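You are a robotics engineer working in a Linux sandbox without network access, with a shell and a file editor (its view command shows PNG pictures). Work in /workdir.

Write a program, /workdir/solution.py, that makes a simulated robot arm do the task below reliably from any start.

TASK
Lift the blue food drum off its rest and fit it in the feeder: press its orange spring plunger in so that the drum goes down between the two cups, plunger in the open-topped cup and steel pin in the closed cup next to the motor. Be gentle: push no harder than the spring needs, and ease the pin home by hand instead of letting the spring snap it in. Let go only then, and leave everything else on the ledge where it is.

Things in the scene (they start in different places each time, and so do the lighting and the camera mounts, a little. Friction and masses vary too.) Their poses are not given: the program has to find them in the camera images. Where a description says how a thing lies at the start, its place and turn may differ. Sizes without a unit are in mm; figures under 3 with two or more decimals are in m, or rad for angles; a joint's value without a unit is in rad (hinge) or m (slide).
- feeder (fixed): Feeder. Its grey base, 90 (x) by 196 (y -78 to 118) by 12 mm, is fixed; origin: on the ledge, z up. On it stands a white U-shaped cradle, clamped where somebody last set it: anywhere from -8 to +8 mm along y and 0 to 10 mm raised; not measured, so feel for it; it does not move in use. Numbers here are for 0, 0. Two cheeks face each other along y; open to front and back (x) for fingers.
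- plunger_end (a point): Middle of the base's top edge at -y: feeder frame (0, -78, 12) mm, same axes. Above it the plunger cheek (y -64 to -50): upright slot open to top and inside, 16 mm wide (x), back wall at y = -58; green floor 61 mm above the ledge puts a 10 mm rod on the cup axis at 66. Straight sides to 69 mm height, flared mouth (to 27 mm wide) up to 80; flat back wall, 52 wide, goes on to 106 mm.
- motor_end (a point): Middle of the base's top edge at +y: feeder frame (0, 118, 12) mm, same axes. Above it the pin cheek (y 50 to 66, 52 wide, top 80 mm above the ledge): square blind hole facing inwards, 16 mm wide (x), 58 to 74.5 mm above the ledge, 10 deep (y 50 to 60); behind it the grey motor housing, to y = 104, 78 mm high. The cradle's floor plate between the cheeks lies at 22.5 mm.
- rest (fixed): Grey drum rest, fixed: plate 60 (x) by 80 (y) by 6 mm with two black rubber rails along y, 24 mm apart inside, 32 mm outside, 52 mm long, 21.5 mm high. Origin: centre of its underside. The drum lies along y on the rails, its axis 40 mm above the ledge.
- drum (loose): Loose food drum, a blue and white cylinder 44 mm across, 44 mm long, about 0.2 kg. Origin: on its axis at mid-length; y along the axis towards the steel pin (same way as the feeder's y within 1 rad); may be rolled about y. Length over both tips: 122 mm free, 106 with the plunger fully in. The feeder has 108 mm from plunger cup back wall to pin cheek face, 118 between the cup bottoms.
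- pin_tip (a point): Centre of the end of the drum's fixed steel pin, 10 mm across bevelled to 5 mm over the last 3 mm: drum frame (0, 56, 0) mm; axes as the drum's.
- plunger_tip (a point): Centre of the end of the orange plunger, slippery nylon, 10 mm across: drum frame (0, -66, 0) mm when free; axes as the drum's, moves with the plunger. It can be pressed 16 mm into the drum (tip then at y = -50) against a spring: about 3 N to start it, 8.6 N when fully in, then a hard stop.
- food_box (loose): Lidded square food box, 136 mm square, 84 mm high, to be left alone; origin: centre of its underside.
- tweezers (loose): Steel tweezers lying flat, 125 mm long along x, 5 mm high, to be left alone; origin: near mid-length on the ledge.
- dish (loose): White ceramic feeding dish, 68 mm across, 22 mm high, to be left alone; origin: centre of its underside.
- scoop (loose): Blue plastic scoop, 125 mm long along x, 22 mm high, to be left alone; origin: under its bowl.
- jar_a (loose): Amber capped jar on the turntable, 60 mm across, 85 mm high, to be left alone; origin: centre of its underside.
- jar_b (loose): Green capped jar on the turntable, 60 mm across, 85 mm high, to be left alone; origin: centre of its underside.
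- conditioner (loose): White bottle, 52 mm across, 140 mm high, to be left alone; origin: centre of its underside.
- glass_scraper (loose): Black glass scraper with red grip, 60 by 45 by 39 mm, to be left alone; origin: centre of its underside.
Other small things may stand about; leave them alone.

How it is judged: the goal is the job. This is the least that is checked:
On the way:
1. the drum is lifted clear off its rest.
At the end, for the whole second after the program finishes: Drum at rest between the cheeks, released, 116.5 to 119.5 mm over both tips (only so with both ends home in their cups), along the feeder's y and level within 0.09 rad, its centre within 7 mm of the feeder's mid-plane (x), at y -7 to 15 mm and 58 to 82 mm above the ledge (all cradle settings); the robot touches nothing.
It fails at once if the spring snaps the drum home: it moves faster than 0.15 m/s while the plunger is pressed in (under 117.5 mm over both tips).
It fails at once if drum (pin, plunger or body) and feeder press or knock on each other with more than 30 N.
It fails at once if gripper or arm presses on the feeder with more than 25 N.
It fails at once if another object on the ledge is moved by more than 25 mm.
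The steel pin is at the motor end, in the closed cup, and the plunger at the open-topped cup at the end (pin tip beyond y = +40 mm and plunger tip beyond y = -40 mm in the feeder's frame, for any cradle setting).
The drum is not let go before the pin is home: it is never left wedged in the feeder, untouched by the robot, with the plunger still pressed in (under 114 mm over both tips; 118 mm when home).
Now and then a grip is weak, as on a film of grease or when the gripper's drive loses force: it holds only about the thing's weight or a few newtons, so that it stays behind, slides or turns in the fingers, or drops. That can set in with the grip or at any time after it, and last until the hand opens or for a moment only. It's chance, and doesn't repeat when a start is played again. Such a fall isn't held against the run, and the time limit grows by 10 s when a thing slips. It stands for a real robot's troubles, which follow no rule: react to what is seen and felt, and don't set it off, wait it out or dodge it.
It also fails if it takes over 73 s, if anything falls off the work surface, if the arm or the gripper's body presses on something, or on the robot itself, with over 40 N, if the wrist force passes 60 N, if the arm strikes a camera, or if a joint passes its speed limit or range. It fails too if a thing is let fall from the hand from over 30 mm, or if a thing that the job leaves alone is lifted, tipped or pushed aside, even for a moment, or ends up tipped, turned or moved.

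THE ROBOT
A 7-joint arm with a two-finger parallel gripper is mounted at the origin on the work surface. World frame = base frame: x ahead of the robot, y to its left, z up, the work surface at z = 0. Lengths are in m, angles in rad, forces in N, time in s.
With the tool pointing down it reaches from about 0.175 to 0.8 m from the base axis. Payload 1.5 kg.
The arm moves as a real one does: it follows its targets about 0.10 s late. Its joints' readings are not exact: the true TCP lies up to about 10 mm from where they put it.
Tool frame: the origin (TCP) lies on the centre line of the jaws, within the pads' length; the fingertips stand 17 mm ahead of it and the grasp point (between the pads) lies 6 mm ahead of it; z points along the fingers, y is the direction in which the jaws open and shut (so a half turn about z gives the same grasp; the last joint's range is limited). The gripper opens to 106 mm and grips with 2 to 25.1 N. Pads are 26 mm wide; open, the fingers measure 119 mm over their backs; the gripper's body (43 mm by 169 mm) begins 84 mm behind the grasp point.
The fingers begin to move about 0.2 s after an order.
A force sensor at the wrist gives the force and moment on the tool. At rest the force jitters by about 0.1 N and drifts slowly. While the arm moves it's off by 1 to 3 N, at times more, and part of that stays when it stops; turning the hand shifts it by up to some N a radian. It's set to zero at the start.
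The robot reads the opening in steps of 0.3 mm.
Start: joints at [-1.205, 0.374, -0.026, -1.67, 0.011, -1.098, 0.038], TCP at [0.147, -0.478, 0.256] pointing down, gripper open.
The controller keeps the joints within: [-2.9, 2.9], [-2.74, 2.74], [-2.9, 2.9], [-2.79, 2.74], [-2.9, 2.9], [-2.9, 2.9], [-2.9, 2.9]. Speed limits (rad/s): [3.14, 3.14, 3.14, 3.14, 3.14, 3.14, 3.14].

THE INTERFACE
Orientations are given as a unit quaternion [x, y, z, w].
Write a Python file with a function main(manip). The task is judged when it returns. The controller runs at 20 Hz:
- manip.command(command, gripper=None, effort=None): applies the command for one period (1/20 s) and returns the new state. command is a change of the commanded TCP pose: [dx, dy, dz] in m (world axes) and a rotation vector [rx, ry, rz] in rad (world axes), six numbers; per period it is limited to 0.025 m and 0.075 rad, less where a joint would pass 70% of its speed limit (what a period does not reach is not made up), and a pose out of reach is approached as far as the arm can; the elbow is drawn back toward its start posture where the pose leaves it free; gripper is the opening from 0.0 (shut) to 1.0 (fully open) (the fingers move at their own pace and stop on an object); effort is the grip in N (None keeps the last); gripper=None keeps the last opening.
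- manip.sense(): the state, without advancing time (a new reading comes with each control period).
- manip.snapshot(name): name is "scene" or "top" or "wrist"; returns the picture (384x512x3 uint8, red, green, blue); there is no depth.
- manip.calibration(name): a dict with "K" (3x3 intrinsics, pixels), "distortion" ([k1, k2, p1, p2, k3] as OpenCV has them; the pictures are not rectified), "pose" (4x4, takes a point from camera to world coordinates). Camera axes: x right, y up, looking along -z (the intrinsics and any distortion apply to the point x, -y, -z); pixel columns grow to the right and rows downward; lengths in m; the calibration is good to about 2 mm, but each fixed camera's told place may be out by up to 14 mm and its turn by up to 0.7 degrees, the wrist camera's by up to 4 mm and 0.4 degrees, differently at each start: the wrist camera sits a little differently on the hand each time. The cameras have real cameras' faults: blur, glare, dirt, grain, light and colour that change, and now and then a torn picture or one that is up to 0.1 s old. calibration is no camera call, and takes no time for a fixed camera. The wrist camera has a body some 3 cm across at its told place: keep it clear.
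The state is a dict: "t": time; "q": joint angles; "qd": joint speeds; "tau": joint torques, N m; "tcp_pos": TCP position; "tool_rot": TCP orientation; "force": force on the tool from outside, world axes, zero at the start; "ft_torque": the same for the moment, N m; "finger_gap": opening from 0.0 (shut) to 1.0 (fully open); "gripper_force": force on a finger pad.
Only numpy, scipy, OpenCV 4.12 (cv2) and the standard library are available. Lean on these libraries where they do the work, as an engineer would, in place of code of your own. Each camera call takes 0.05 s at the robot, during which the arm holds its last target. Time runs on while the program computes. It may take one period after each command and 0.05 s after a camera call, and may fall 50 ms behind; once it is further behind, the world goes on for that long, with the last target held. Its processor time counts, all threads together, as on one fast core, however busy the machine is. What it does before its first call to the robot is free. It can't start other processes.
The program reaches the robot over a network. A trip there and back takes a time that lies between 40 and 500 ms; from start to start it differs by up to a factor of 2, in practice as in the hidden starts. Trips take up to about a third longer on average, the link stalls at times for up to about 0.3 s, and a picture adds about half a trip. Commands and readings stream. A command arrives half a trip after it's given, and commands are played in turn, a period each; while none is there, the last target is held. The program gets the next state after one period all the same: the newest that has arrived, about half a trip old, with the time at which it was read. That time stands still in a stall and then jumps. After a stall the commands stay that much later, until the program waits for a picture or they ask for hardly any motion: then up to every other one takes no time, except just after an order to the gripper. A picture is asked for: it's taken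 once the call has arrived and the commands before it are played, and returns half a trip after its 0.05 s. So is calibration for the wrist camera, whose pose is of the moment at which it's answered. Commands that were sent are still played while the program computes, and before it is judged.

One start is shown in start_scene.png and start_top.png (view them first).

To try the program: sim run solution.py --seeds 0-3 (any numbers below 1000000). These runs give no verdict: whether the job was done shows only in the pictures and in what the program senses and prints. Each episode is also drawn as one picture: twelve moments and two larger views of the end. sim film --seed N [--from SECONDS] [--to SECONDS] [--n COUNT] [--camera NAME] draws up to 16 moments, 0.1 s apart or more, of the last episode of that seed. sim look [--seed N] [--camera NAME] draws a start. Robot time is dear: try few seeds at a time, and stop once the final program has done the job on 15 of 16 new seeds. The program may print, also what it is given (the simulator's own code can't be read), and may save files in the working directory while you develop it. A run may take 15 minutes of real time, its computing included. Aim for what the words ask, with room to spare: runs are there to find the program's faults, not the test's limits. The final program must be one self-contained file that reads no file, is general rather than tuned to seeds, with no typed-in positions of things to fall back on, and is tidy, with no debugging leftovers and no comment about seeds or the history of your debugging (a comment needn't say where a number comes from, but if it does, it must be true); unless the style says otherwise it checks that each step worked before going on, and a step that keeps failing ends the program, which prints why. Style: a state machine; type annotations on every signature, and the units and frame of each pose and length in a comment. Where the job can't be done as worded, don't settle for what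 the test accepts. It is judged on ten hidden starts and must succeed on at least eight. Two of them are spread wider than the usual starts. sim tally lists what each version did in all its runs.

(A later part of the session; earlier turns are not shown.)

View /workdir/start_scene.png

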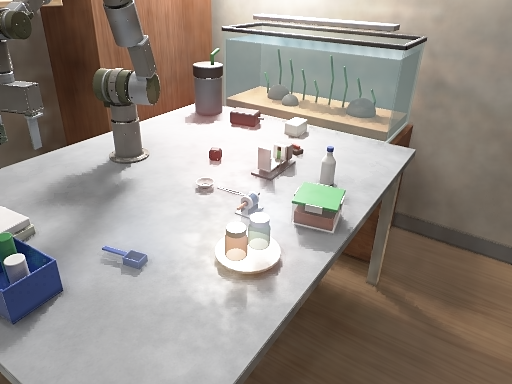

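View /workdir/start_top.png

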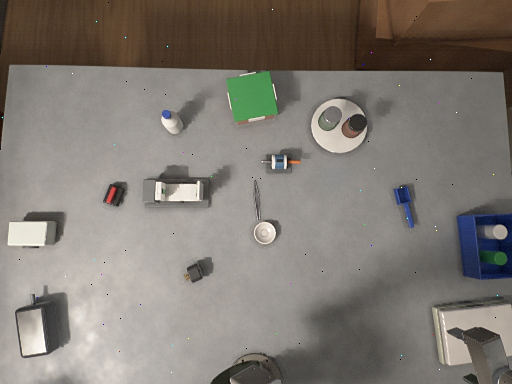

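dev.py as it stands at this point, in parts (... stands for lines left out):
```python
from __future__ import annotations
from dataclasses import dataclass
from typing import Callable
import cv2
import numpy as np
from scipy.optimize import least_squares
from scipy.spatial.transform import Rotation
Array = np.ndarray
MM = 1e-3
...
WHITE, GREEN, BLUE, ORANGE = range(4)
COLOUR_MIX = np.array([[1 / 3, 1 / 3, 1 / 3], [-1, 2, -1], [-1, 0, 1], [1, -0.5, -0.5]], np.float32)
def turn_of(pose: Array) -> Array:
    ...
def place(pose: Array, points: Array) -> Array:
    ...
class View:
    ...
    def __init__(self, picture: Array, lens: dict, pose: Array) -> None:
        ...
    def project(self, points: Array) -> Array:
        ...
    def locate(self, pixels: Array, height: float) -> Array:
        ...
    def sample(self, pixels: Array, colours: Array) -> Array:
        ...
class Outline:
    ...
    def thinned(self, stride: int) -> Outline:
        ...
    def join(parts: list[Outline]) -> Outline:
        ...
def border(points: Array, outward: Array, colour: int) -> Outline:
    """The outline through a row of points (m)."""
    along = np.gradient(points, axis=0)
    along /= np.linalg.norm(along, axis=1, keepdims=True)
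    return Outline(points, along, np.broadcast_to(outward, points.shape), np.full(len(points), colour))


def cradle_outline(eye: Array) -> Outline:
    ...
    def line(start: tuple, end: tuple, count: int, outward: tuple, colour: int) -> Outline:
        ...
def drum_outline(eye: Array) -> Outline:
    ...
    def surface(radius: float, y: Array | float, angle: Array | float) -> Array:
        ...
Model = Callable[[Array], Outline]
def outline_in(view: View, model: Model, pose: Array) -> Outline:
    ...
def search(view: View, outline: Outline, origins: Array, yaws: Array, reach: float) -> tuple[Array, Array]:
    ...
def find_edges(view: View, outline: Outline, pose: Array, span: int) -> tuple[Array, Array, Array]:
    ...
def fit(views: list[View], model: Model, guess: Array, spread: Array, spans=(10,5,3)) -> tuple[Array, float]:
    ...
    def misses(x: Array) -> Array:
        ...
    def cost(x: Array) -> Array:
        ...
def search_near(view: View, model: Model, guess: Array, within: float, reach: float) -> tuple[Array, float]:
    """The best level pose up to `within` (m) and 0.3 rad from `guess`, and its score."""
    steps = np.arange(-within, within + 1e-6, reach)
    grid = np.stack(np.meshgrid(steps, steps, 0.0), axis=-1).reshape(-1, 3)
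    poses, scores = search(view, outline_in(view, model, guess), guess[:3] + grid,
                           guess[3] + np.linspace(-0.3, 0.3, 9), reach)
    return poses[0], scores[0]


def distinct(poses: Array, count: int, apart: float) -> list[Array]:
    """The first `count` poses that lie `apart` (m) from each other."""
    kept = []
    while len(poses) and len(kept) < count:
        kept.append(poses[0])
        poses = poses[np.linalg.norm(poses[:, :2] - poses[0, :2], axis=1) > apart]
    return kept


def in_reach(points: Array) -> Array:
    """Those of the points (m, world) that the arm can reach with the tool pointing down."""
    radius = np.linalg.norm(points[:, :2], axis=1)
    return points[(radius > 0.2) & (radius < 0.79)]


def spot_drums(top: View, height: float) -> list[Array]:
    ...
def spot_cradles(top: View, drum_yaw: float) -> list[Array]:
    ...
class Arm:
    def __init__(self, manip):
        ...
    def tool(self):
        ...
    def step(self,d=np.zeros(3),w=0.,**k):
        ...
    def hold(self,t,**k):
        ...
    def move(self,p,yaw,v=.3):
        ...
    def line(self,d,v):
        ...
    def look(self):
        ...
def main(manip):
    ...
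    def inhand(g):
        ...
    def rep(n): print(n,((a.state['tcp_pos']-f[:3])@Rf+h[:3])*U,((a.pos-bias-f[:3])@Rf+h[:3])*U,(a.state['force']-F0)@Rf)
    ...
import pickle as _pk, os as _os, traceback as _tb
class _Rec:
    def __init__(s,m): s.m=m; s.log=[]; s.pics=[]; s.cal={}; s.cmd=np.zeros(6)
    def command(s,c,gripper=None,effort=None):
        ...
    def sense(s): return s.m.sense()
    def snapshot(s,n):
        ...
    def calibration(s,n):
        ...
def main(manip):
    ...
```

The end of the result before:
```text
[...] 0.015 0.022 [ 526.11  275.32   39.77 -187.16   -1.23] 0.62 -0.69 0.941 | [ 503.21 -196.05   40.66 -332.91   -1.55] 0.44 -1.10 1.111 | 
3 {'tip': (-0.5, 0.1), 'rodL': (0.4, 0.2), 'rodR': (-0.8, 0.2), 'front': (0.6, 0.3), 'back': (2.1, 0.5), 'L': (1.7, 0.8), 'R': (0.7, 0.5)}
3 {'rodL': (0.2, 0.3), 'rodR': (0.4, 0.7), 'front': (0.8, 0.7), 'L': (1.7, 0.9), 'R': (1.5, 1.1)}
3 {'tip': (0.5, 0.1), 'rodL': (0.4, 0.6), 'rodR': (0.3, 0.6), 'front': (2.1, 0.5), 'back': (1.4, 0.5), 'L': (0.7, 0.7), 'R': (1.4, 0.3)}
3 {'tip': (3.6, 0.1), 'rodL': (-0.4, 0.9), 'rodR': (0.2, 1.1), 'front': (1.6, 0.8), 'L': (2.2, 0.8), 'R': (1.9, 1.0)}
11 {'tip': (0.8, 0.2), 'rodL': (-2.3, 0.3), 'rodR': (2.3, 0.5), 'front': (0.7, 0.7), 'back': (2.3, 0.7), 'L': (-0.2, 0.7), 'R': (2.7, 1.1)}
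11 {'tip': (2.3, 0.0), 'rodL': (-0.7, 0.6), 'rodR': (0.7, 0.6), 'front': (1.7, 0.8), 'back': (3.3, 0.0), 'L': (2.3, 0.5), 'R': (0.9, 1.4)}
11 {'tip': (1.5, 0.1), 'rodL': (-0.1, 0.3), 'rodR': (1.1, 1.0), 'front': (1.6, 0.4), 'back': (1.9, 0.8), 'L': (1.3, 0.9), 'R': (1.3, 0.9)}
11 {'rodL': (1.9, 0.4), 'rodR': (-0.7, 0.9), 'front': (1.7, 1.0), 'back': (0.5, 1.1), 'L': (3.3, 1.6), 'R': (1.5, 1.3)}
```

```bash
cd /workdir; cat > solution.py <<'E'
"""Fit the food drum into the feeder.

The top camera gives rough places and the wrist camera exact ones, by fitting outlines. The drum
is gripped by its sides and its plunger pressed against the tall back wall. It is then lowered
until the plunger feels the floor of its cup, and the spring is let out by hand until the pin is
home.

Units are m, rad, N and s. A pose is [x, y, z, yaw, pitch]: an origin, a turn about the upright,
then one about the thing's own x axis. Frames:
  world   the robot's base frame, as the joint readings put it;
  cradle  the feeder's frame, moved along with the cradle's setting;
  drum    origin at the drum's centre, y towards the pin, z up;
  hand    origin at the TCP, z up the fingers, y away from the wrist camera (as a held drum's y).
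"""
from __future__ import annotations

from collections import Counter
from dataclasses import dataclass
from enum import Enum, auto
from typing import Any, Callable

import cv2
import numpy as np
from scipy.optimize import least_squares
from scipy.spatial.transform import Rotation

Array = np.ndarray
MM = 1e-3  # m
PERIOD = 0.05  # s
X, Y, Z, YAW, PITCH = range(5)

# Places of the drum's centre, m, cradle frame.
START_Y = 0.015  # plunger tip short of the back wall
TOUCH_Y = 0.008  # free plunger touching the back wall
PRESSED_Y = -0.0076  # plunger nearly in; about half a millimetre of this goes into the arm's flex
HOME_Y = 0.004  # both ends on their cups' bottoms
PRESS_Z = 0.092  # pin above its cheek, plunger below the back wall's top
CHEEK_Z = 0.085  # pin level with the top of its cheek
FLOOR_Z = 0.066  # plunger on the floor of its cup

# Heights, m, world frame.
REST_HEIGHT = 0.040  # drum's axis on its rest
LYING_HEIGHTS = (0.022, REST_HEIGHT, 0.075)  # drum's axis after a fall: ledge, rest, feeder
VIEW_HEIGHT = 0.140  # TCP, for close views
TRAVEL_HEIGHT = 0.176  # TCP; a held drum clears everything on the ledge

GRASP_POINT = np.array([0.0, 0.0, -0.006])  # m, hand frame
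HAND_IN_TOOL = np.array([[0.0, -1, 0], [-1, 0, 0], [0, 0, -1]])  # hand axes as columns, tool frame
FULL_OPENING = 0.106  # m
OPENING = 0.078  # m, to pass round the drum
DRUM_DIAMETER = 0.044  # m
GRIP = 25.0  # N
SPRING_START, SPRING_RATE = 3.0, 350.0  # N, N/m

GOOD_FIT = 0.5  # share of an outline that must lie on edges of the picture
SLIP_PIXELS = 6.0  # shift of a held drum in the wrist picture that counts as a slip
MAX_ENTRIES = 5  # times a state may be entered


# ------------------------------------------------------------------------------------- geometry

def turn_of(pose: Array) -> Array:
    """Rotation matrix from a thing's own frame to the frame its pose is given in."""
    return Rotation.from_euler("ZX", pose[YAW:]).as_matrix()


def place(pose: Array, points: Array | list) -> Array:
    """Points (m) of a thing's own frame, in the frame its pose is given in."""
    return np.asarray(points) @ turn_of(pose).T + pose[:3]


def local(pose: Array, points: Array) -> Array:
    """The inverse of `place`."""
    return (points - pose[:3]) @ turn_of(pose)


def at_height(pose: Array, height: float) -> Array:
    """The level pose at z = `height` (m) straight above or below `pose`."""
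    return np.array([pose[X], pose[Y], height, pose[YAW], 0.0])


def wrapped(angle: float) -> float:
    """The same angle between -pi and pi."""
    return (angle + np.pi) % (2 * np.pi) - np.pi


# --------------------------------------------------------------------------------------- vision

WHITE, GREEN, BLUE, ORANGE = range(4)
COLOUR_MIX = np.array([[1 / 3, 1 / 3, 1 / 3], [-1, 2, -1], [-1, 0, 1], [1, -0.5, -0.5]], np.float32)


class View:
    """A picture as four colour maps, and its camera; `pose` (4x4, m) sets the frame of the view."""

    def __init__(self, picture: Array, lens: dict, pose: Array) -> None:
        self.K, self.distortion = np.asarray(lens["K"]), np.asarray(lens["distortion"])
        self.eye, self.axes = pose[:3, 3], pose[:3, :3] * [1, -1, -1]
        rgb = cv2.medianBlur(picture, 3).astype(np.float32)
        grey = np.maximum(np.median(rgb[::4, ::4].reshape(-1, 3), axis=0), 1)  # mostly ledge
        self.maps = cv2.GaussianBlur(cv2.transform(rgb / grey, COLOUR_MIX), (0, 0), 0.8)

    def project(self, points: Array) -> Array:
        """Pixels of points (m). In numpy, as cv2.projectPoints is too slow for the searches."""
        ahead = (points - self.eye) @ self.axes
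        flat = np.clip(ahead[..., :2] / ahead[..., 2:], -0.9, 0.9)
        r2 = flat[..., :1] ** 2 + flat[..., 1:] ** 2
        k1, k2, _, _, k3 = self.distortion
        return flat * (1 + r2 * (k1 + r2 * (k2 + r2 * k3))) * np.diag(self.K)[:2] + self.K[:2, 2]

    def locate(self, mask: Array, stride: int, height: float) -> Array:
        """Points (m) at z = `height` that are seen at every `stride`-th pixel of `mask`."""
        pixels = np.argwhere(mask[::stride, ::stride])[:, None, ::-1] * float(stride)
        if not len(pixels):
            return np.empty((0, 3))
        flat = cv2.undistortPoints(pixels, self.K, self.distortion)
        rays = cv2.convertPointsToHomogeneous(flat)[:, 0] @ self.axes.T
        return self.eye + rays * (height - self.eye[Z]) / rays[:, 2:]

    def sample(self, pixels: Array, colours: Array) -> Array:
        """Map values at `pixels` (rows x points x 2), one colour a point; NaN off the picture."""
        values = cv2.remap(self.maps, pixels.astype(np.float32), None, cv2.INTER_LINEAR,
                           borderValue=(np.nan,) * 4)
        return values[:, np.arange(len(colours)), colours]


@dataclass
class Outline:
    """Points (m) on the borders of a thing's coloured patches, in its own frame."""
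    points: Array
    along: Array  # unit vectors along the border
    outward: Array  # unit vectors out of the patch
    colours: Array

    def pick(self, which: Array | slice) -> Outline:
        return Outline(*(field[which] for field in vars(self).values()))

    @staticmethod
    def join(parts: list[Outline]) -> Outline:
        return Outline(*map(np.concatenate, zip(*(vars(part).values() for part in parts))))


Model = Callable[[Array], Outline]  # from an eye (m, the thing's frame) to what it sees


def border(points: Array, outward: Array | tuple, colour: int) -> Outline:
    """The outline through a row of points (m)."""
    along = np.gradient(points, axis=0)
    along /= np.linalg.norm(along, axis=1, keepdims=True)
    return Outline(points, along, np.broadcast_to(outward, points.shape), np.full(len(points), colour))


def cradle_outline(eye: Array) -> Outline:
    """The white cradle and its green marks, seen from `eye` (m, cradle frame)."""
    def line(start: tuple, end: tuple, count: int, outward: tuple, colour: int) -> Outline:
        return border(np.linspace(start, end, count) * MM, outward, colour)  # ends in mm

    parts = [line((-22, 66, 80), (22, 66, 80), 14, (0, 1, 0), WHITE),  # pin cheek
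             line((-5, -50, 61), (5, -50, 61), 4, (0, 1, 0), GREEN)]  # cup floor
    if eye[Y] > -0.066:
        parts.append(line((-22, -64, 106), (22, -64, 106), 14, (0, -1, 0), WHITE))  # back wall
    for side in (-1, 1):
        wide, narrow, out = 26 * side, 8 * side, (side, 0, 0)
        parts.append(line((narrow, -56, 61), (narrow, -52, 61), 3, out, GREEN))  # cup floor
        if eye[Y] < 0:
            parts.append(line((narrow, 50, 30), (narrow, 50, 52), 4, out, GREEN))  # under the hole
        if side * eye[X] < 0.030:
            parts += [line((wide, 53, 80), (wide, 63, 80), 6, out, WHITE),  # pin cheek
                      line((wide, -62, 106), (wide, -60, 106), 2, out, WHITE),  # back wall
                      line((wide, -35, 22.5), (wide, -13, 22.5), 4, out, WHITE),  # floor plate
                      line((wide, 13, 22.5), (wide, 35, 22.5), 4, out, WHITE)]
    return Outline.join(parts)


def drum_outline(eye: Array) -> Outline:
    """The drum's blue band and free plunger, seen from `eye` (m, drum frame)."""
    facing = np.arctan2(eye[X], eye[Z])

    def surface(radius: float, y: Array | float, angle: Array | float) -> Array:
        y, angle = np.broadcast_arrays(y, facing + angle)
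        return np.stack([radius * np.sin(angle), y, radius * np.cos(angle)], axis=-1)

    tip_arc = np.linspace(-0.5, 0.5, 6) + (np.pi if eye[Y] < -0.066 else 0.0)
    parts = [border(surface(0.005, -0.066, tip_arc), (0, -1, 0), ORANGE)]
    for side in (-1, 1):
        parts.append(border(surface(0.022, side * 0.0137, np.linspace(-1, 1, 12)), (0, side, 0), BLUE))
        for radius, ys, colour in ((0.021, np.linspace(-0.011, 0.011, 8), BLUE),
                                   (0.005, np.linspace(-0.062, -0.032, 10), ORANGE)):
            rim = side * np.arccos(radius / np.hypot(eye[X], eye[Z]))
            parts.append(border(surface(radius, ys, rim), surface(1.0, 0.0, rim), colour))
    return Outline.join(parts)


def fitted_drum_outline(eye: Array) -> Outline:
    """As `drum_outline`, less the end of the plunger, which the feeder hides or presses in."""
    outline = drum_outline(eye)
    return outline.pick(outline.points[:, Y] > -0.043)


def search(view: View, outline: Outline, origins: Array, yaws: Array, reach: float) -> tuple[Array, Array]:
    """A level pose for each origin (m), at its best yaw, and their scores (-1 to 1), best first.

    The score is the contrast between spots `reach` (m) inside and outside the outline."""
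    scores = []
    for turn in Rotation.from_rotvec(np.outer(yaws, [0, 0, 1])).as_matrix():
        inside, outside = (
            view.sample(view.project(origins[:, None] + (outline.points + step * outline.outward) @ turn.T),
                        outline.colours) for step in (-reach, reach))
        scores.append(np.nan_to_num(np.tanh((inside - outside) / 0.06)).mean(axis=1))
    best, yaw = np.max(scores, axis=0), yaws[np.argmax(scores, axis=0)]
    order = np.argsort(-best)
    return np.c_[origins, yaw, np.zeros(len(yaw))][order], best[order]


def search_near(view: View, model: Model, guess: Array, within: float) -> tuple[Array, float]:
    """The best level pose up to `within` (m) and 0.3 rad from `guess`, and its score."""
    steps = np.arange(-within, within + MM, 0.004)
    origins = guess[:3] + np.stack(np.meshgrid(steps, steps, 0.0), axis=-1).reshape(-1, 3)
    poses, scores = search(view, model(local(guess, view.eye)), origins,
                           guess[YAW] + np.linspace(-0.3, 0.3, 9), 0.004)
    return poses[0], scores[0]


def find_edges(view: View, outline: Outline, pose: Array, span: int) -> tuple[Array, Array, Array, int]:
    """Look for an edge within `span` pixels of each outline point.

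    Returns the points that have one (m, the thing's frame), the edges' pixels and normals, and
    how many points lie in the picture."""
    pixels = view.project(place(pose, outline.points))
    along, outward = (view.project(place(pose, outline.points + MM * way)) - pixels
                      for way in (outline.along, outline.outward))
    normals = along[:, ::-1] * [1, -1]
    normals *= np.sign(np.sum(normals * outward, axis=1, keepdims=True))
    normals /= np.linalg.norm(normals, axis=1, keepdims=True) + 1e-9
    steps = np.arange(-span - 2, span + 3)
    profiles = view.sample(pixels + steps[:, None, None] * normals, outline.colours)
    shown = np.isfinite(profiles).all(axis=0)
    fall = np.nan_to_num(profiles[:-2] - profiles[2:])
    peak = np.argmax(fall[1:-1], axis=0) + 1
    before, top, after = (fall[peak + k, np.arange(len(pixels))] for k in (-1, 0, 1))
    found = shown & (top > 0.03) & (top >= before) & (top >= after)
    shift = steps[peak + 1] + 0.5 * (after - before) / np.maximum(2 * top - before - after, 1e-6)
    return outline.points[found], (pixels + shift[:, None] * normals)[found], normals[found], shown.sum()


def fit(views: list[View], model: Model, guess: Array, spread: list[float]) -> tuple[Array, float]:
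    """The pose that lays the model on the views' edges, and the share that agrees in the worst view.

    `spread` (m, rad) is how far the pose is expected to lie from `guess`. Each view may also
    shift (play in the arm) and swell (blur) by a pixel or so."""
    def misses(unknowns: Array) -> list[Array]:
        pose = guess + unknowns[:5] * spread
        return [np.sum((view.project(place(pose, points)) + slack[:2] - pixels) * normals, axis=1) + slack[2]
                for view, (points, pixels, normals, _), slack in zip(views, edges, unknowns[5:].reshape(-1, 3))]

    def cost(unknowns: Array) -> Array:
        miss = np.concatenate(misses(unknowns))
        return np.r_[unknowns, 0.7 * miss / (1 + miss ** 2) ** 0.3]  # stray edges count for less

    solution = np.zeros(5 + 3 * len(views))
    for span in (12, 6, 4):
        pose = guess + solution[:5] * spread
        edges = [find_edges(view, model(local(pose, view.eye)), pose, span) for view in views]
        solution = least_squares(cost, solution, max_nfev=8).x
    share = min(np.sum(np.abs(miss) < 2) / max(edge[3], 20) for miss, edge in zip(misses(solution), edges))
    return guess + solution[:5] * spread, float(share)


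def distinct(poses: Array, count: int, apart: float) -> list[Array]:
    """The first `count` poses that lie `apart` (m) from each other."""
    kept = []
    while len(poses) and len(kept) < count:
        kept.append(poses[0])
        poses = poses[np.linalg.norm(poses[:, :2] - poses[0, :2], axis=1) > apart]
    return kept


def in_reach(points: Array) -> Array:
    """Those of the points (m, world) that the arm can reach with the tool pointing down."""
    radius = np.linalg.norm(points[:, :2], axis=1)
    return points[(radius > 0.2) & (radius < 0.79)]


def spot_drums(top: View) -> list[Array]:
    """Likely poses of the drum (world), best first: a blue band with an orange rod."""
    near_orange = cv2.dilate((top.maps[..., ORANGE] > 0.12).astype(np.uint8), np.ones((41, 41))) > 0
    origins = in_reach(top.locate((top.maps[..., BLUE] > 0.08) & near_orange, 1, REST_HEIGHT))
    if not len(origins):
        return []
    poses, scores = search(top, drum_outline(np.array([0, 0, 1.0])), origins[::1 + len(origins) // 1500],
                           np.arange(-np.pi, np.pi, 0.1), 0.004)
    return distinct(poses[scores > 0.5], 3, 0.06)


def spot_cradles(top: View, drum_yaw: float) -> list[Array]:
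    """Likely poses of the cradle (world), best first, turned within about 1 rad of the drum."""
    busy = cv2.morphologyEx(top.maps[..., WHITE], cv2.MORPH_GRADIENT, np.ones((17, 17))) > 0.1
    origins = in_reach(top.locate(busy, 3, 0.005))
    if not len(origins):
        return []
    outline = cradle_outline(np.array([0, -0.01, 1.0])).pick(slice(None, None, 2))
    rough, _ = search(top, outline, origins, drum_yaw + np.linspace(-1.1, 1.1, 12), 0.008)
    found = [search_near(top, cradle_outline, pose, 0.012) for pose in distinct(rough, 12, 0.03)]
    found.sort(key=lambda item: -item[1])
    return distinct(np.array([pose for pose, _ in found]), 4, 0.06)


# ------------------------------------------------------------------------------------------ arm

Guard = Callable[[], bool]  # true when a move is to stop


def never() -> bool:
    return False


class Arm:
    """Motion, readings and pictures. `goal` is the commanded pose of the hand (world)."""

    def __init__(self, manip: Any) -> None:
        self.manip = manip
        self.lenses = {name: manip.calibration(name) for name in ("top", "wrist")}
        self.readings = [manip.sense()]
        self.mount = np.linalg.inv(self.hand_matrix()) @ self.lenses["wrist"]["pose"]  # camera to hand
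        self.goal = self.pose()
        self.trips = [0.3]  # s, round trips to the robot

    @property
    def state(self) -> dict:
        return self.readings[-1]

    def hand_matrix(self) -> Array:
        """The hand as last read: 4x4, hand to world, m."""
        matrix = np.eye(4)
        matrix[:3, :3] = Rotation.from_quat(self.state["tool_rot"]).as_matrix() @ HAND_IN_TOOL
        matrix[:3, 3] = self.state["tcp_pos"]
        return matrix

    def pose(self) -> Array:
        """The pose of the hand as last read (world)."""
        yaw, pitch, _ = Rotation.from_matrix(self.hand_matrix()[:3, :3]).as_euler("ZXY")
        return np.r_[self.state["tcp_pos"], yaw, pitch]

    def force(self, count: int = 3) -> Array:
        """Force on the tool (N, world axes), as the mean of the last `count` readings."""
        return np.mean([reading["force"] for reading in self.readings[-count:]], axis=0)

    def gap(self) -> float:
        """Opening between the pads (m)."""
        return self.state["finger_gap"] * FULL_OPENING

    def lag(self) -> float:
        """Time (s) from a command until its effect is read."""
        return float(np.median(self.trips)) + 0.1

    def step(self, pose: Array, **gripper: float) -> None:
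        """Command the hand to `pose` (world) for one period."""
        turn = Rotation.from_matrix(turn_of(pose) @ turn_of(self.goal).T).as_rotvec()
        reading = self.manip.command(np.r_[pose[:3] - self.goal[:3], turn], **gripper)
        self.goal = pose
        if reading["t"] > self.state["t"]:
            self.readings.append(reading)

    def follow(self, change: Array, shares: Array, guard: Guard) -> bool:
        """Go through the `shares` of a `change` of pose, one a period. False if the guard stops it."""
        start = self.goal
        for share in shares:
            self.step(start + share * change)
            if guard():
                return False
        return True

    def move(self, target: Array, speed: float = 0.35, guard: Guard = never) -> bool:
        """Go smoothly to `target` (world) at up to `speed` (m/s). False if the guard stops it."""
        change = target - self.goal
        swing = wrapped(np.arctan2(target[Y], target[X]) - np.arctan2(self.goal[Y], self.goal[X]))
        change[YAW] = wrapped(change[YAW])
        if abs(change[YAW]) > 0.5:  # turn the way that keeps the last joint nearest mid-range
            last_joint = self.state["q"][6] + swing
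            change[YAW] = last_joint - wrapped(last_joint - change[YAW])
        length = np.linalg.norm(change[:3])
        duration = max(1.5 * length / speed, np.sqrt(6 * length), 1.5 * np.abs(change[YAW:]).max(), 0.2)
        time = np.linspace(0, 1, int(duration / PERIOD) + 2)[1:]
        return self.follow(change, time ** 2 * (3 - 2 * time), guard)

    def glide(self, offset: Array, speed: float, guard: Guard = never) -> bool:
        """Go by `offset` (m, world) at a steady `speed` (m/s). False if the guard stops it."""
        count = int(np.linalg.norm(offset) / speed / PERIOD) + 1
        return self.follow(np.r_[offset, 0, 0], np.arange(1, count + 1) / count, guard)

    def hold(self, duration: float, until: Guard = never) -> None:
        """Keep the goal for `duration` (s), or `until` something is read."""
        self.follow(np.zeros(5), np.ones(round(duration / PERIOD)), until)

    def still(self) -> bool:
        """Whether the TCP has stayed within a third of a millimetre over the last readings."""
        return bool(np.ptp([reading["tcp_pos"] for reading in self.readings[-4:]], axis=0).max() < MM / 3)

    def settle(self) -> None:
        """Wait until the readings show the arm at rest after the last command."""
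        self.hold(self.lag() + 0.1)
        self.hold(1.0, until=self.still)

    def trust_reading(self) -> None:
        """With the arm at rest and free, take the pose it has for the pose that was commanded."""
        self.goal = self.pose()

    def open(self) -> None:
        """Open the fingers wide enough to clear the drum, and wait for it."""
        self.step(self.goal, gripper=OPENING / FULL_OPENING)
        self.hold(2.5, until=lambda: self.gap() > OPENING - 0.008)

    def close(self) -> None:
        """Grip, and wait until the fingers press."""
        self.step(self.goal, gripper=0.0, effort=GRIP)
        self.hold(self.lag() + 1.2, until=lambda: self.state["gripper_force"] > 0.9 * GRIP)

    def picture(self, camera: str) -> Array:
        """A picture taken at rest; the reading of that moment becomes the newest."""
        for _ in range(3):
            self.hold(0.35)
            asked = self.state["t"]
            picture = self.manip.snapshot(camera)
            self.readings.append(self.manip.sense())
            self.trips.append(self.state["t"] - asked)
            if np.abs(self.state["qd"]).max() < 0.03:
                break
        return picture

    def top_view(self) -> View:
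        """The top camera's view, world frame."""
        return View(self.picture("top"), self.lenses["top"], self.lenses["top"]["pose"])

    def view_from(self, pose: Array) -> View:
        """The wrist camera's view, world frame, with the hand moved to `pose` (world)."""
        self.move(pose)
        picture = self.picture("wrist")
        self.trust_reading()
        return View(picture, self.lenses["wrist"], self.hand_matrix() @ self.mount)

    def hand_view(self) -> View:
        """The wrist camera's view, hand frame."""
        return View(self.picture("wrist"), self.lenses["wrist"], self.mount)


# ------------------------------------------------------------------------------------------ job

class State(Enum):
    SURVEY = auto()
    FIND_CRADLE = auto()
    FIND_DRUM = auto()
    GRASP = auto()
    LIFT = auto()
    CARRY = auto()
    TOUCH_WALL = auto()
    PRESS = auto()
    LOWER = auto()
    EASE = auto()
    RELEASE = auto()
    BACK_OUT = auto()
    PUT_BACK = auto()
    SEARCH = auto()
    DONE = auto()


class GiveUp(Exception):
    """The job can't go on; the message says why."""


class Job:
    """The state machine. Each state is the method of its name, which returns the next state."""

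    def __init__(self, manip: Any) -> None:
        self.arm = Arm(manip)
        self.cradle_guesses: list[Array] = []  # poses, world
        self.drum_guesses: list[Array] = []  # poses, world
        self.cradle: Array | None = None  # pose, world
        self.drum: Array | None = None  # pose where it lies, world
        self.seat: Array | None = None  # pose the drum had on its rest, world
        self.held = np.r_[GRASP_POINT, 0, 0]  # pose of the drum, hand frame
        self.tare = np.zeros(3)  # N, world axes: the force read with the drum held free
        self.trouble = "none"

    def run(self) -> None:
        state, entries = State.SURVEY, Counter()
        while state is not State.DONE:
            entries[state] += 1
            if entries[state] > MAX_ENTRIES:
                raise GiveUp(f"{state.name} was tried {MAX_ENTRIES} times; last trouble: {self.trouble}")
            print(f"{self.arm.state['t']:5.1f} s  {state.name}")
            state = getattr(self, state.name.lower())()

    def retry(self, state: State, trouble: str) -> State:
        """Report a step that did not work, and go on in `state`."""
        self.trouble = trouble
        print(f"         {trouble}")
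        return state

    # What is known of the held drum.

    def hand_for(self, drum: Array) -> Array:
        """The pose of the hand that puts the held drum at the pose `drum` (both world)."""
        hand = drum - np.r_[0, 0, 0, self.held[YAW:]]
        hand[:3] -= turn_of(hand) @ self.held[:3]
        return hand

    def in_cradle(self, y: float, z: float) -> Array:
        """The pose (world) along the cradle at `y`, `z` (m, cradle frame) in its mid-plane."""
        return np.r_[place(self.cradle, [0, y, z]), self.cradle[YAW], 0]

    def centre(self, hand: Array | None = None) -> Array:
        """Centre of the held drum (m, cradle frame) for a pose of the hand, or the one last read."""
        return local(self.cradle, place(self.arm.pose() if hand is None else hand, self.held[:3]))

    def load(self, count: int = 3) -> Array:
        """Force of the feeder on the held drum (N, cradle axes) over the last `count` readings."""
        return (self.arm.force(count) - self.tare) @ turn_of(self.cradle)

    def slide(self, axis: int, distance: float, speed: float, guard: Guard = never) -> bool:
        """Glide `distance` (m) along an axis of the cradle. False if the guard stops it."""
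        return self.arm.glide(turn_of(self.cradle)[:, axis] * distance, speed, guard)

    def grip_failing(self) -> bool:
        """Whether the fingers have lost their force or are no longer at the drum's full width."""
        return self.arm.state["gripper_force"] < 0.5 * GRIP or abs(self.arm.gap() - DRUM_DIAMETER) > 0.002

    def spring_lost(self) -> bool:
        """Whether the hand bears clearly less than the spring should give at its place."""
        squeeze = TOUCH_Y - self.centre()[Y]
        return squeeze > 0.002 and self.load()[Y] < SPRING_START + SPRING_RATE * squeeze - 2.3

    def has_slipped(self, model: Model) -> bool:
        """Look at the held drum. If two pictures show it moved, `held` follows it."""
        marks = np.array([[0, -0.0137, 0.022], model(local(self.held, self.arm.mount[:3, 3])).points[0]])
        for _ in range(2):
            view = self.arm.hand_view()
            seen, share = fit([view], model, self.held, [0.002, 0.003, 0.002, 0.01, 0.02])
            shift = np.abs(view.project(place(seen, marks)) - view.project(place(self.held, marks))).max()
            print("   DBG slip", (seen-self.held)*1e3, share, shift)
            if share > GOOD_FIT and shift < SLIP_PIXELS:
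                return False
        slides = self.held[:3] + np.outer(np.arange(-20, 21) * MM, [0, 1, 0])
        poses, _ = search(view, model(local(self.held, view.eye)), slides, self.held[[YAW]], 0.001)
        seen, share = fit([view], model, poses[0], [0.002, 0.003, 0.003, 0.01, 0.03])
        if share > GOOD_FIT:
            self.held = seen
        return True

    # The states of the job.

    def survey(self) -> State:
        """Find drum and cradle roughly with the top camera."""
        top = self.arm.top_view()
        self.drum_guesses = spot_drums(top)
        if not self.drum_guesses:
            return self.retry(State.SURVEY, "the top camera shows no drum")
        self.cradle_guesses = spot_cradles(top, self.drum_guesses[0][YAW])
        self.arm.step(self.arm.goal, gripper=OPENING / FULL_OPENING)
        return State.FIND_CRADLE

    def find_cradle(self) -> State:
        """Measure the cradle's pose, its setting included, from three wrist views."""
        if not self.cradle_guesses:
            return self.retry(State.SURVEY, "no place is left where the feeder may be")
        self.cradle = self.cradle_guesses.pop(0)
        spread = [0.01, 0.01, 0.01, 0.1, 0.002]
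        for _ in range(2):
            wide = self.arm.view_from(self.in_cradle(0.015, 0.21))
            guess, _ = search_near(wide, cradle_outline, self.cradle, 0.044)
            pose, share = fit([wide], cradle_outline, guess, spread)
            print("   DBG wide", pose*1e3, share)
            if share > GOOD_FIT:
                break
        else:
            return self.retry(State.FIND_CRADLE, "the wrist camera shows no feeder there")
        self.cradle = at_height(pose, np.clip(pose[Z], -0.005, 0.015))
        views = [wide] + [self.arm.view_from(self.in_cradle(y, VIEW_HEIGHT)) for y in (0.09, 0.022)]
        pose, share = fit(views, cradle_outline, self.cradle, spread)
        print("   DBG cradle", pose*1e3, share)
        self.cradle = at_height(pose, pose[Z])
        self.arm.move(at_height(self.arm.goal, TRAVEL_HEIGHT))
        if share < GOOD_FIT:
            self.cradle_guesses.insert(0, self.cradle)
            return self.retry(State.FIND_CRADLE, "the views of the feeder disagree")
        return State.FIND_DRUM

    def find_drum(self) -> State:
        """Measure the drum's pose from two wrist views."""
        if not self.drum_guesses:
            return self.retry(State.SEARCH, "no place is left where the drum may be")
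        guess = at_height(self.drum_guesses.pop(0), REST_HEIGHT)
        on_rest = self.seat is None
        spread = [0.01, 0.01, 0.008, 0.1, 0.002] if on_rest else [0.01, 0.01, 0.015, 0.1, 0.1]
        first = self.arm.view_from(at_height(np.r_[place(guess, [0, -0.03, 0]), guess[YAW:]], TRAVEL_HEIGHT))
        fits = [fit([first], drum_outline, search_near(first, drum_outline, at_height(guess, z), 0.044)[0], spread)
                for z in ((REST_HEIGHT,) if on_rest else LYING_HEIGHTS)]
        pose, share = max(fits, key=lambda item: item[1])
        print("   DBG first", pose*1e3, share)
        if share > GOOD_FIT:
            second = self.arm.view_from(at_height(np.r_[place(pose, [0, 0.035, 0]), pose[YAW:]], VIEW_HEIGHT))
            pose, share = fit([first, second], drum_outline, pose, spread)
            print("   DBG drum", pose*1e3, share)
        if share < GOOD_FIT:
            self.arm.move(at_height(self.arm.goal, TRAVEL_HEIGHT))
            return self.retry(State.FIND_DRUM, "the wrist camera shows no drum at rest there")
        self.drum = pose if abs(pose[PITCH]) > 0.08 else at_height(pose, pose[Z])
        if on_rest:
            self.seat = self.drum
        return State.GRASP

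    def grasp(self) -> State:
        """Grip the drum by its sides, and see where it sits in the hand."""
        arm = self.arm
        self.held = np.r_[GRASP_POINT, 0, 0]
        target = self.hand_for(self.drum)
        tare = arm.force()
        arm.move(target + [0, 0, 0.055, 0, 0])
        clear = arm.move(target, 0.08, lambda: np.linalg.norm(arm.force() - tare) > 8)
        if clear:
            arm.close()
            view = arm.hand_view()
            expected = np.r_[0, local(arm.pose(), self.drum[:3])[1:], 0, 0]
            self.held, share = fit([view], drum_outline, expected, [0.004, 0.003, 0.0015, 0.01, 0.002])
            print("   DBG held", expected*1e3, self.held*1e3, share, arm.force()-tare, arm.gap(), arm.state['q'])
            if share > GOOD_FIT and not self.grip_failing():
                return State.LIFT
        return self.start_over(self.drum, "no firm grip on the drum" if clear else "the fingers met something")

    def start_over(self, drum: Array, trouble: str) -> State:
        """Let go of the drum, which lies at about the pose `drum` (world), to measure it anew."""
        self.arm.open()
        self.arm.move(at_height(self.arm.goal, TRAVEL_HEIGHT))
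        self.drum_guesses = [drum]
        return self.retry(State.FIND_DRUM, trouble)

    def lift(self) -> State:
        """Raise the drum a little, and see that it came along."""
        down = self.arm.goal
        self.arm.move(down + [0, 0, 0.018, 0, 0], 0.06)
        if not self.has_slipped(drum_outline) and not self.grip_failing():
            self.arm.trust_reading()
            return State.CARRY
        if self.arm.gap() > DRUM_DIAMETER - 0.001:
            tare = self.arm.force()
            self.arm.move(down, 0.02, lambda: (self.arm.force() - tare)[Z] > 4)
        return self.start_over(self.drum, "the drum slipped as it was lifted")

    def carry(self) -> State:
        """Bring the drum over the cradle, and down to face the back wall."""
        arm = self.arm
        start = self.in_cradle(START_Y, PRESS_Z)
        above = self.hand_for(start)
        above[Z] = TRAVEL_HEIGHT
        if not (arm.move(at_height(arm.goal, TRAVEL_HEIGHT), guard=self.grip_failing)
                and arm.move(above, guard=self.grip_failing)):
            return self.retry(State.PUT_BACK, "the grip gave way on the way to the feeder")
        if self.has_slipped(drum_outline):
            return self.retry(State.PUT_BACK, "the drum slipped on the way to the feeder")
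        arm.trust_reading()
        self.tare = arm.force()
        if not arm.move(self.hand_for(start), 0.09, lambda: self.load()[Z] > 6):
            return self.retry(State.PUT_BACK, "the drum met something above the feeder")
        arm.settle()
        arm.trust_reading()
        arm.move(self.hand_for(start))
        self.tare = arm.force(5)
        return State.TOUCH_WALL

    def touch_wall(self) -> State:
        """Feel for the back wall with the plunger, and correct the cradle's pose along y."""
        first = len(self.arm.readings)
        if self.slide(Y, -0.018, 0.008, lambda: self.load()[Y] > 2.2 or self.grip_failing()) or self.grip_failing():
            return self.retry(State.BACK_OUT, "the plunger did not find the back wall")
        readings = self.arm.readings[first - 3:]
        way = turn_of(self.cradle)[:, Y]
        pushes = np.array([(reading["force"] - self.tare) @ way for reading in readings])
        onset = min(np.flatnonzero(pushes < 1.8).max(initial=0) + 1, len(readings) - 1)
        before, touch = (self.centre(np.r_[reading["tcp_pos"], self.arm.goal[YAW:]])[Y]
                         for reading in readings[onset - 1:onset + 1])
        print("   DBG touch", before*1e3, touch*1e3, pushes[onset-3:], self.centre()*1e3, self.arm.lag())
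        if before - touch > MM:
            self.slide(Y, touch + 0.004 - self.centre(self.arm.goal)[Y], 0.02)
            self.arm.settle()
            return self.retry(State.TOUCH_WALL, "the moment of touch was lost in a stall of the link")
        self.cradle[:3] += way * (touch - TOUCH_Y)
        return State.PRESS

    def press(self) -> State:
        """Press the plunger in until the pin clears its cheek, short of the hard stop."""
        wedged = self.centre()[Z] < CHEEK_Z
        distance = min(PRESSED_Y - 0.002 - self.centre(self.arm.goal)[Y], 0.0)
        self.slide(Y, distance, 0.015, lambda: not wedged and (self.spring_lost() or self.grip_failing()))
        slipped = self.has_slipped(fitted_drum_outline)
        for _ in range(4):
            short = self.centre()[Y] - PRESSED_Y
            print("   DBG press", self.centre()*1e3, self.centre(self.arm.goal)*1e3, self.load())
            if slipped or self.spring_lost() or self.grip_failing():
                return self.retry(State.PRESS if wedged else State.BACK_OUT, "the drum slipped against the spring")
            if short < 0.0005 or self.load()[Y] > 10:
                return State.LOWER
            self.slide(Y, -1.25 * short, 0.015)
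            if short < 0.003:  # what is left is made up before the pin comes down to its cheek
                return State.LOWER
            self.arm.settle()
        return self.retry(State.BACK_OUT, "the plunger would not go in")

    def lower(self) -> State:
        """Lower the pressed drum until the plunger is felt on the floor of its cup."""
        def stopped(limit: float) -> Guard:
            return lambda: self.load()[Z] > limit or self.spring_lost() or self.grip_failing()

        first = len(self.arm.readings)
        creep = min(0.004, 0.0012 / self.arm.lag())
        if self.slide(Z, min(FLOOR_Z + 0.003 - self.centre(self.arm.goal)[Z], 0.0), 0.014, stopped(5.0)):
            rub = np.clip(self.load(10)[Z], 0.0, 2.5)
            self.slide(Z, -0.011, creep, stopped(rub + 1.5))
        for r in self.arm.readings[first::2]: print("   DBG low", r['t'], self.centre(np.r_[r["tcp_pos"], self.arm.goal[YAW:]])*1e3, (r['force']-self.tare)@turn_of(self.cradle))
        if self.spring_lost() or self.grip_failing():
            self.has_slipped(fitted_drum_outline)
            return self.retry(State.PRESS, "the hand lost the spring on the way down")
        height = self.centre()[Z]
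        if abs(height - FLOOR_Z) > 0.006:
            return self.retry(State.BACK_OUT, f"no cup floor: the drum stopped {(height - FLOOR_Z) / MM:.0f} mm off")
        self.slide(Z, height + 0.001 - self.centre(self.arm.goal)[Z], 0.02)
        return State.EASE

    def ease(self) -> State:
        """Let the spring out by hand until the pin's cup takes its force."""
        def unloaded() -> bool:
            return self.load()[Y] < 1.5

        first = len(self.arm.readings)
        if self.slide(Y, HOME_Y - self.centre(self.arm.goal)[Y], min(0.008, 0.003 / self.arm.lag()), unloaded):
            self.arm.hold(self.arm.lag(), until=unloaded)
        if not unloaded():
            self.slide(Y, 0.004, 0.002, unloaded)
        for r in self.arm.readings[first::3]: print("   DBG ease", r['t'], self.centre(np.r_[r["tcp_pos"], self.arm.goal[YAW:]])*1e3, (r['force']-self.tare)@turn_of(self.cradle))
        self.has_slipped(fitted_drum_outline)
        short = HOME_Y - self.centre()[Y]
        print("   DBG home", self.centre()*1e3, self.load())
        if short < 0.002 and self.load()[Y] < 2.5:
            return State.RELEASE
        return self.retry(State.BACK_OUT, f"the pin stopped {short / MM:.1f} mm short of home")

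    def release(self) -> State:
        """Let go, withdraw, and see that the drum lies in its cups."""
        home = self.in_cradle(HOME_Y, FLOOR_Z)
        self.arm.open()
        above = self.arm.goal + [0, 0, 0.07, 0, 0]
        for _ in range(3):
            view = self.arm.view_from(above)
            seen, share = fit([view], fitted_drum_outline, home, [0.003, 0.003, 0.002, 0.03, 0.02])
            print("   DBG end", (seen-home)*1e3, share)
            if share > GOOD_FIT and np.linalg.norm(seen[:2] - home[:2]) < 0.005:
                return State.DONE
        raise GiveUp("the drum was felt home and let go, but the wrist camera does not show it there")

    # The states that recover from trouble.

    def back_out(self) -> State:
        """Take the drum out the way it went in, letting the spring out slowly."""
        if self.centre()[Z] < CHEEK_Z and self.arm.gap() > DRUM_DIAMETER / 2:
            self.slide(Y, min(PRESSED_Y - 0.004 - self.centre(self.arm.goal)[Y], 0.0), 0.01,
                       lambda: self.load()[Y] > 10)
            if not self.slide(Z, PRESS_Z - self.centre(self.arm.goal)[Z], 0.01, lambda: self.load()[Z] < -8):
                raise GiveUp(f"the drum is stuck in the feeder and is kept in hand; before that, {self.trouble}")
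        self.slide(Y, START_Y - self.centre(self.arm.goal)[Y], 0.02)
        return State.PUT_BACK

    def put_back(self) -> State:
        """Lay the drum back on its rest for a fresh grip."""
        arm = self.arm

        def dropped() -> bool:
            return arm.gap() < DRUM_DIAMETER / 2

        self.held[YAW:] = 0
        seat = self.hand_for(self.seat)
        route = (at_height(arm.goal, TRAVEL_HEIGHT), at_height(seat, TRAVEL_HEIGHT), seat + [0, 0, 0.02, 0, 0])
        if not all(not dropped() and arm.move(pose, 0.25, dropped) for pose in route):
            return self.retry(State.SEARCH, "the drum fell")
        arm.settle()
        tare = arm.force()
        arm.glide(np.array([0, 0, -0.024]), 0.015, lambda: (arm.force() - tare)[Z] > 3)
        return self.start_over(self.seat, "the drum is back on its rest")

    def search(self) -> State:
        """Draw the arm out of the top camera's way, and look for the drum until it lies still."""
        arm = self.arm
        arm.open()
        arm.move(at_height(arm.goal, TRAVEL_HEIGHT))
        aside = at_height(arm.goal, 0.22)
        aside[:2] *= 0.3 / np.linalg.norm(aside[:2])
        arm.move(aside)
        earlier = []
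        for _ in range(8):
            self.drum_guesses = spot_drums(arm.top_view())
            if earlier and self.drum_guesses and np.linalg.norm((earlier[0] - self.drum_guesses[0])[:2]) < 0.008:
                return State.FIND_DRUM
            earlier = self.drum_guesses
        raise GiveUp("the top camera shows no drum lying still within reach")


def main(manip: Any) -> None:
    try:
        Job(manip).run()
        print("The drum is in the feeder.")
    except GiveUp as reason:
        print(f"Stopped: {reason}.")
E
cat solution.py rec.py > dev.py; sim run dev.py --seeds 1,13
```

```text
seed 1: ran (31.57 s, 0.75 s of it while the program computed)
  peaks (forces smoothed over 0.04 s; joint_speed as a share of its limit): {'wrist_N': 10.42, 'joint_speed': 0.36}
  printed:
      0.0 s  SURVEY
      1.1 s  FIND_CRADLE
       DBG wide [ 508.13 -149.04    2.31  300.65    0.05] 0.8166666666666667
       DBG cradle [ 508.44 -148.86    2.47  302.34   -0.11] 0.8333333333333334
      6.6 s  FIND_DRUM
       DBG first [ 627.03  219.81   38.45 -346.18   -0.12] 0.9545454545454546
       DBG drum [ 626.96  219.89   38.56 -344.34   -0.26] 0.9393939393939394
      9.9 s  GRASP
       DBG held [ 0.    0.48 -5.02  0.    0.  ] [ 1.92  1.44 -5.4  12.17  0.  ] 0.5172413793103449 [-6.08  0.61  5.78] 0.04365323645970937 [ 0.34  0.9   0.07 -1.34 -0.07 -0.91  2.34]
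     12.5 s  LIFT
       DBG slip [  0.55   0.13  -0.57   9.69 -14.21] 0.6779661016949152 4.086927415380302
     13.4 s  CARRY
       DBG slip [  1.15   0.25  -0.37 -11.66  -0.64] 0.896551724137931 3.54567299911281
     18.6 s  TOUCH_WALL
       DBG touch 8.362511412330678 8.322354300166516 [0.4  0.85 1.31 1.92 2.46 2.98] [ 0.62  8.13 91.89] 0.23339999999999997
     19.9 s  PRESS
       DBG slip [ 1.19  0.01  0.06 -9.63 -5.94] 0.8048780487804879 3.876658481037083
       DBG press [ 0.6  -6.55 91.62] [ 0.  -9.6 92. ] [-0.18  7.87  1.3 ]
     21.4 s  LOWER
       DBG low 21.4417 [ 0.61 -6.64 91.63] [-0.36  8.    1.24]
       DBG low 21.5417 [ 0.63 -7.31 91.47] [-0.09  8.11  1.57]
       DBG low 21.6417 [ 0.64 -7.24 90.35] [0.05 8.36 1.66]
       DBG low 21.7417 [ 0.83 -7.64 89.11] [-0.51  8.26  1.6 ]
       DBG low 21.8417 [ 1.05 -7.77 87.85] [-0.29  8.69  1.73]
       DBG low 21.9417 [ 1.3  -8.13 86.64] [-0.5   8.43  1.54]
       DBG low 22.0417 [ 1.47 -8.22 85.3 ] [-0.07  8.57  1.46]
       DBG low 22.15 [ 1.54 -8.28 83.79] [-0.05  8.81  1.6 ]
       DBG low 22.2417 [ 1.55 -8.28 82.49] [0.22 8.74 1.72]
       DBG low 22.3417 [ 1.55 -8.26 81.08] [-0.02  8.78  1.83]
       DBG low 22.4417 [ 1.55 -8.25 79.68] [0.18 8.69 1.84]
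       DBG low 22.5417 [ 1.56 -8.24 78.28] [0.04 9.   1.96]
       DBG low 22.6417 [ 1.57 -8.23 76.88] [-0.37  8.79  2.  ]
       DBG low 22.7417 [ 1.57 -8.22 75.47] [-0.03  8.67  1.66]
       DBG low 22.8417 [ 1.57 -8.21 74.06] [0.2  9.04 1.96]
       DBG low 22.9417 [ 1.58 -8.2  72.66] [0.34 9.24 1.96]
       DBG low 23.0417 [ 1.58 -8.19 71.25] [-0.08  9.21  1.68]
       DBG low 23.1417 [ 1.58 -8.17 69.85] [0.01 9.16 1.81]
       DBG low 23.2417 [ 1.56 -8.16 68.87] [0.16 8.89 1.72]
       DBG low 23.3417 [ 1.57 -8.16 68.5 ] [-0.23  9.05  1.8 ]
       DBG low 23.4417 [ 1.57 -8.16 68.11] [0.07 8.92 1.56]
       DBG low 23.5417 [ 1.58 -8.16 67.71] [0.08 9.16 1.83]
       DBG low 23.6417 [ 1.58 -8.16 67.32] [-0.03  9.06  1.81]
       DBG low 23.7417 [ 1.59 -8.15 66.92] [0.05 8.92 1.65]
       DBG low 23.8333 [ 1.59 -8.15 66.56] [0.18 8.68 1.8 ]
       DBG low 23.9417 [ 1.59 -8.14 66.13] [0.51 8.89 1.57]
       DBG low 24.0333 [ 1.6  -8.14 65.77] [0.37 8.9  1.65]
       DBG low 24.15 [ 1.6  -8.14 65.31] [0.05 8.94 1.6 ]
       DBG low 24.2417 [ 1.6  -8.14 64.95] [-0.08  8.88  1.74]
       DBG low 24.3417 [ 1.63 -8.16 64.69] [-0.12  9.14  2.6 ]
       DBG low 24.4417 [ 1.66 -8.18 64.47] [-0.25  9.53  3.26]
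       DBG low 24.5417 [ 1.69 -8.2  64.27] [-0.34  9.66  4.12]
     24.7 s  EASE
       DBG ease 24.7417 [ 1.71 -8.22 64.1 ] [-0.22  9.89  4.95]
       DBG ease 24.8917 [ 1.63 -8.14 64.6 ] [-0.28  8.6   2.76]
       DBG ease 25.0417 [ 1.57 -7.21 64.66] [0.07 8.31 2.56]
       DBG ease 25.1917 [ 1.56 -6.32 64.7 ] [0.44 7.74 2.24]
       DBG ease 25.3417 [ 1.55 -5.4  64.73] [0.31 7.76 2.  ]
       DBG ease 25.5 [ 1.55 -4.43 64.75] [0.2  7.26 1.54]
       DBG ease 25.6333 [ 1.55 -3.62 64.78] [0.27 6.9  1.6 ]
       DBG ease 25.7917 [ 1.55 -2.66 64.81] [0.44 6.68 1.06]
       DBG ease 25.9417 [ 1.54 -1.74 64.84] [0.52 6.45 1.23]
       DBG ease 26.0917 [ 1.54 -0.84 64.87] [0.62 5.76 0.86]
       DBG ease 26.2417 [ 1.54  0.08 64.9 ] [0.67 5.61 0.34]
       DBG ease 26.3917 [ 1.54  0.99 64.93] [0.4  5.33 0.26]
       DBG ease 26.55 [ 1.54  1.95 64.96] [0.3  4.77 0.08]
       DBG ease 26.6917 [ 1.54  2.8  64.99] [0.25 4.68 0.28]
       DBG ease 26.8 [ 1.45  3.3  65.12] [ 0.59  4.33 -0.31]
       DBG ease 27.0417 [ 0.83  3.53 65.46] [ 0.88  4.43 -0.66]
       DBG ease 27.1917 [ 0.67  3.85 65.56] [ 0.86  4.32 -0.77]
       DBG ease 27.3417 [ 0.62  4.08 65.61] [ 0.93  4.05 -0.96]
       DBG ease 27.4917 [ 0.57  4.11 65.67] [ 0.65  3.7  -1.2 ]
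       DBG ease 27.6417 [ 0.55  4.15 65.7 ] [ 0.86  2.95 -1.59]
       DBG ease 27.7917 [ 0.5   4.19 65.76] [ 0.88  2.22 -1.44]
       DBG ease 27.9417 [ 0.49  4.23 65.81] [ 0.86  1.56 -1.68]
       DBG slip [ 1.19  0.32 -0.76 -5.41 -9.5 ] 0.7317073170731707 4.01492373947076
       DBG home [ 0.47  4.36 65.87] [ 0.74 -1.12 -2.18]
     28.5 s  RELEASE
       DBG end [  1.78  -0.48   0.42  -8.21 -18.81] 0.875
    The drum is in the feeder.
    saved 1
seed 13: ran (32.48 s, 0.88 s of it while the program computed)
  peaks (forces smoothed over 0.04 s; joint_speed as a share of its limit): {'wrist_N': 10.0, 'joint_speed': 0.34}
  printed:
      0.0 s  SURVEY
      1.2 s  FIND_CRADLE
       DBG wide [ 562.62 -230.7    10.99 -184.46    0.1 ] 0.96875
       DBG cradle [ 562.83 -229.46    9.7  -181.68   -1.2 ] 0.8589743589743589
      6.8 s  FIND_DRUM
       DBG first [ 582.74  229.79   40.11 -841.18   -0.19] 0.9696969696969697
       DBG drum [ 583.11  229.46   40.06 -840.81   -0.54] 0.9696969696969697
     10.3 s  GRASP
       DBG held [ 0.    0.24 -6.49  0.    0.  ] [-1.8   1.21 -6.07 -4.36 -0.24] 0.85 [ 1.41 -1.67  0.1 ] 0.04365323645970937 [ 0.44  0.86 -0.05 -1.44  0.05 -0.83  2.79]
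     13.0 s  LIFT
       DBG slip [  0.18   0.19  -1.09  -3.11 -14.65] 0.8833333333333333 0.5246769763064663
     14.0 s  CARRY
       DBG slip [-0.36  0.77 -1.65 10.81  6.97] 0.8166666666666667 2.087080315336351
     19.1 s  TOUCH_WALL
       DBG touch 8.956928034683378 8.916831895585531 [0.84 1.45 1.77 2.38 3.18] [ 0.01  8.89 91.56] 0.23745000000000008
     20.3 s  PRESS
       DBG slip [-0.38 -0.65  0.38  8.82 -5.07] 0.7619047619047619 1.6162934439918786
       DBG press [ 0.13 -5.79 91.43] [ 0.  -9.6 92. ] [-0.45  7.9   1.  ]
     22.1 s  LOWER
       DBG low 22.175 [ 0.12 -6.66 91.4 ] [-0.05  8.17  1.02]
       DBG low 22.275 [ 0.14 -7.53 91.28] [-0.23  8.54  1.76]
       DBG low 22.3667 [ 0.28 -7.5  90.51] [-0.53  8.64  2.14]
       DBG low 22.475 [ 0.65 -7.57 89.16] [-0.67  8.46  2.08]
       DBG low 22.5667 [ 1.02 -7.56 88.07] [-0.9   8.47  1.95]
       DBG low 22.6667 [ 1.42 -7.6  86.85] [-0.8   8.28  1.6 ]
       DBG low 22.775 [ 1.69 -7.53 85.4 ] [-0.1   8.68  1.87]
       DBG low 22.875 [ 1.85 -7.55 84.03] [0.1  8.51 1.94]
       DBG low 22.9667 [ 1.94 -7.6  82.79] [-0.26  8.61  1.71]
       DBG low 23.0667 [ 1.99 -7.67 81.41] [-0.03  8.89  1.5 ]
       DBG low 23.325 [ 2.  -7.7 79.2] [-0.32  8.46  1.66]
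       DBG low 23.4167 [ 2.06 -7.83 78.58] [-0.52  8.27  1.73]
       DBG low 23.5167 [ 2.06 -7.84 77.12] [-0.55  8.5   2.32]
       DBG low 23.6167 [ 2.05 -7.89 75.72] [0.01 8.37 1.93]
       DBG low 23.7083 [ 2.05 -7.95 74.44] [-0.04  8.26  1.9 ]
       DBG low 23.9667 [ 2.04 -7.92 70.8 ] [-0.48  8.39  1.77]
       DBG low 24.075 [ 2.01 -7.9  69.5 ] [-0.22  8.31  1.3 ]
       DBG low 24.1667 [ 2.02 -7.91 69.03] [-0.81  8.5   1.64]
       DBG low 24.275 [ 2.03 -7.95 68.63] [-0.65  8.42  1.47]
       DBG low 24.3667 [ 2.03 -7.94 68.26] [-0.29  8.29  1.56]
       DBG low 24.475 [ 2.03 -7.95 67.83] [-0.47  8.15  1.73]
       DBG low 24.575 [ 2.04 -7.92 67.42] [-0.18  8.44  1.67]
       DBG low 24.6667 [ 2.04 -7.92 67.06] [-0.22  8.41  1.46]
       DBG low 24.775 [ 2.04 -7.92 66.62] [-0.55  8.55  1.55]
       DBG low 24.875 [ 2.05 -7.92 66.22] [-0.29  8.34  1.6 ]
       DBG low 24.9667 [ 2.05 -7.92 65.85] [-0.41  8.77  1.59]
       DBG low 25.0667 [ 2.05 -7.92 65.45] [-0.41  8.52  1.61]
       DBG low 25.175 [ 2.06 -7.92 65.02] [-0.44  8.38  1.78]
       DBG low 25.275 [ 2.06 -7.93 64.63] [-0.45  8.56  1.97]
       DBG low 25.375 [ 2.11 -8.07 64.47] [-0.73  8.6   2.64]
       DBG low 25.475 [ 2.15 -8.15 64.28] [-0.61  8.76  3.62]
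     25.7 s  EASE
       DBG ease 25.775 [ 2.27 -8.2  63.74] [-1.23  9.06  5.72]
       DBG ease 25.925 [ 2.15 -8.18 63.89] [-0.69  8.85  4.95]
       DBG ease 26.075 [ 1.99 -7.69 64.49] [-0.31  8.48  2.65]
       DBG ease 26.225 [ 2.04 -6.73 64.57] [-0.36  7.97  2.04]
       DBG ease 26.3667 [ 1.99 -5.92 64.59] [-0.03  7.79  1.79]
       DBG ease 26.525 [ 1.95 -4.98 64.63] [0.18 7.86 1.81]
       DBG ease 26.675 [ 1.93 -4.12 64.64] [0.01 7.   1.5 ]
       DBG ease 26.825 [ 1.91 -3.27 64.65] [0.15 6.99 1.3 ]
       DBG ease 27.0667 [ 1.89 -1.89 64.68] [0.18 6.62 1.27]
       DBG ease 27.2167 [ 1.87 -1.03 64.69] [0.51 6.05 1.01]
       DBG ease 27.3667 [ 1.86 -0.18 64.71] [0.41 5.95 1.01]
       DBG ease 27.525 [ 1.84  0.72 64.72] [0.56 5.67 0.8 ]
       DBG ease 27.675 [ 1.83  1.57 64.74] [0.74 5.23 0.61]
       DBG ease 27.8167 [ 1.82  2.38 64.75] [0.59 5.15 0.77]
       DBG ease 27.975 [ 1.73  3.29 64.79] [1.29 4.65 0.45]
       DBG ease 28.1167 [ 0.82  3.76 64.86] [0.98 4.48 0.16]
       DBG ease 28.275 [ 0.31  4.07 64.93] [0.91 4.09 0.02]
       DBG ease 28.425 [ 0.07  4.1  65.  ] [ 0.67  3.51 -0.15]
       DBG ease 28.575 [-0.03  4.13 65.05] [ 0.79  3.24 -0.36]
       DBG ease 28.7167 [-0.07  4.17 65.07] [ 0.94  2.43 -0.54]
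       DBG ease 28.8667 [-0.13  4.21 65.11] [ 1.    1.83 -0.81]
       DBG slip [-0.22 -0.3  -0.36  7.12 -5.34] 0.8333333333333334 1.5846501313680506
       DBG home [-0.26  4.33 65.23] [ 1.44 -0.55 -1.47]
     29.4 s  RELEASE
       DBG end [-0.6  -1.14  0.51 -6.89 -8.42] 0.8541666666666666
    The drum is in the feeder.
    saved 13
seed 1 drawn, picture: /workdir/pics/film_8_1.png
seed 13 drawn, picture: /workdir/pics/film_8_13.png
2 run
```

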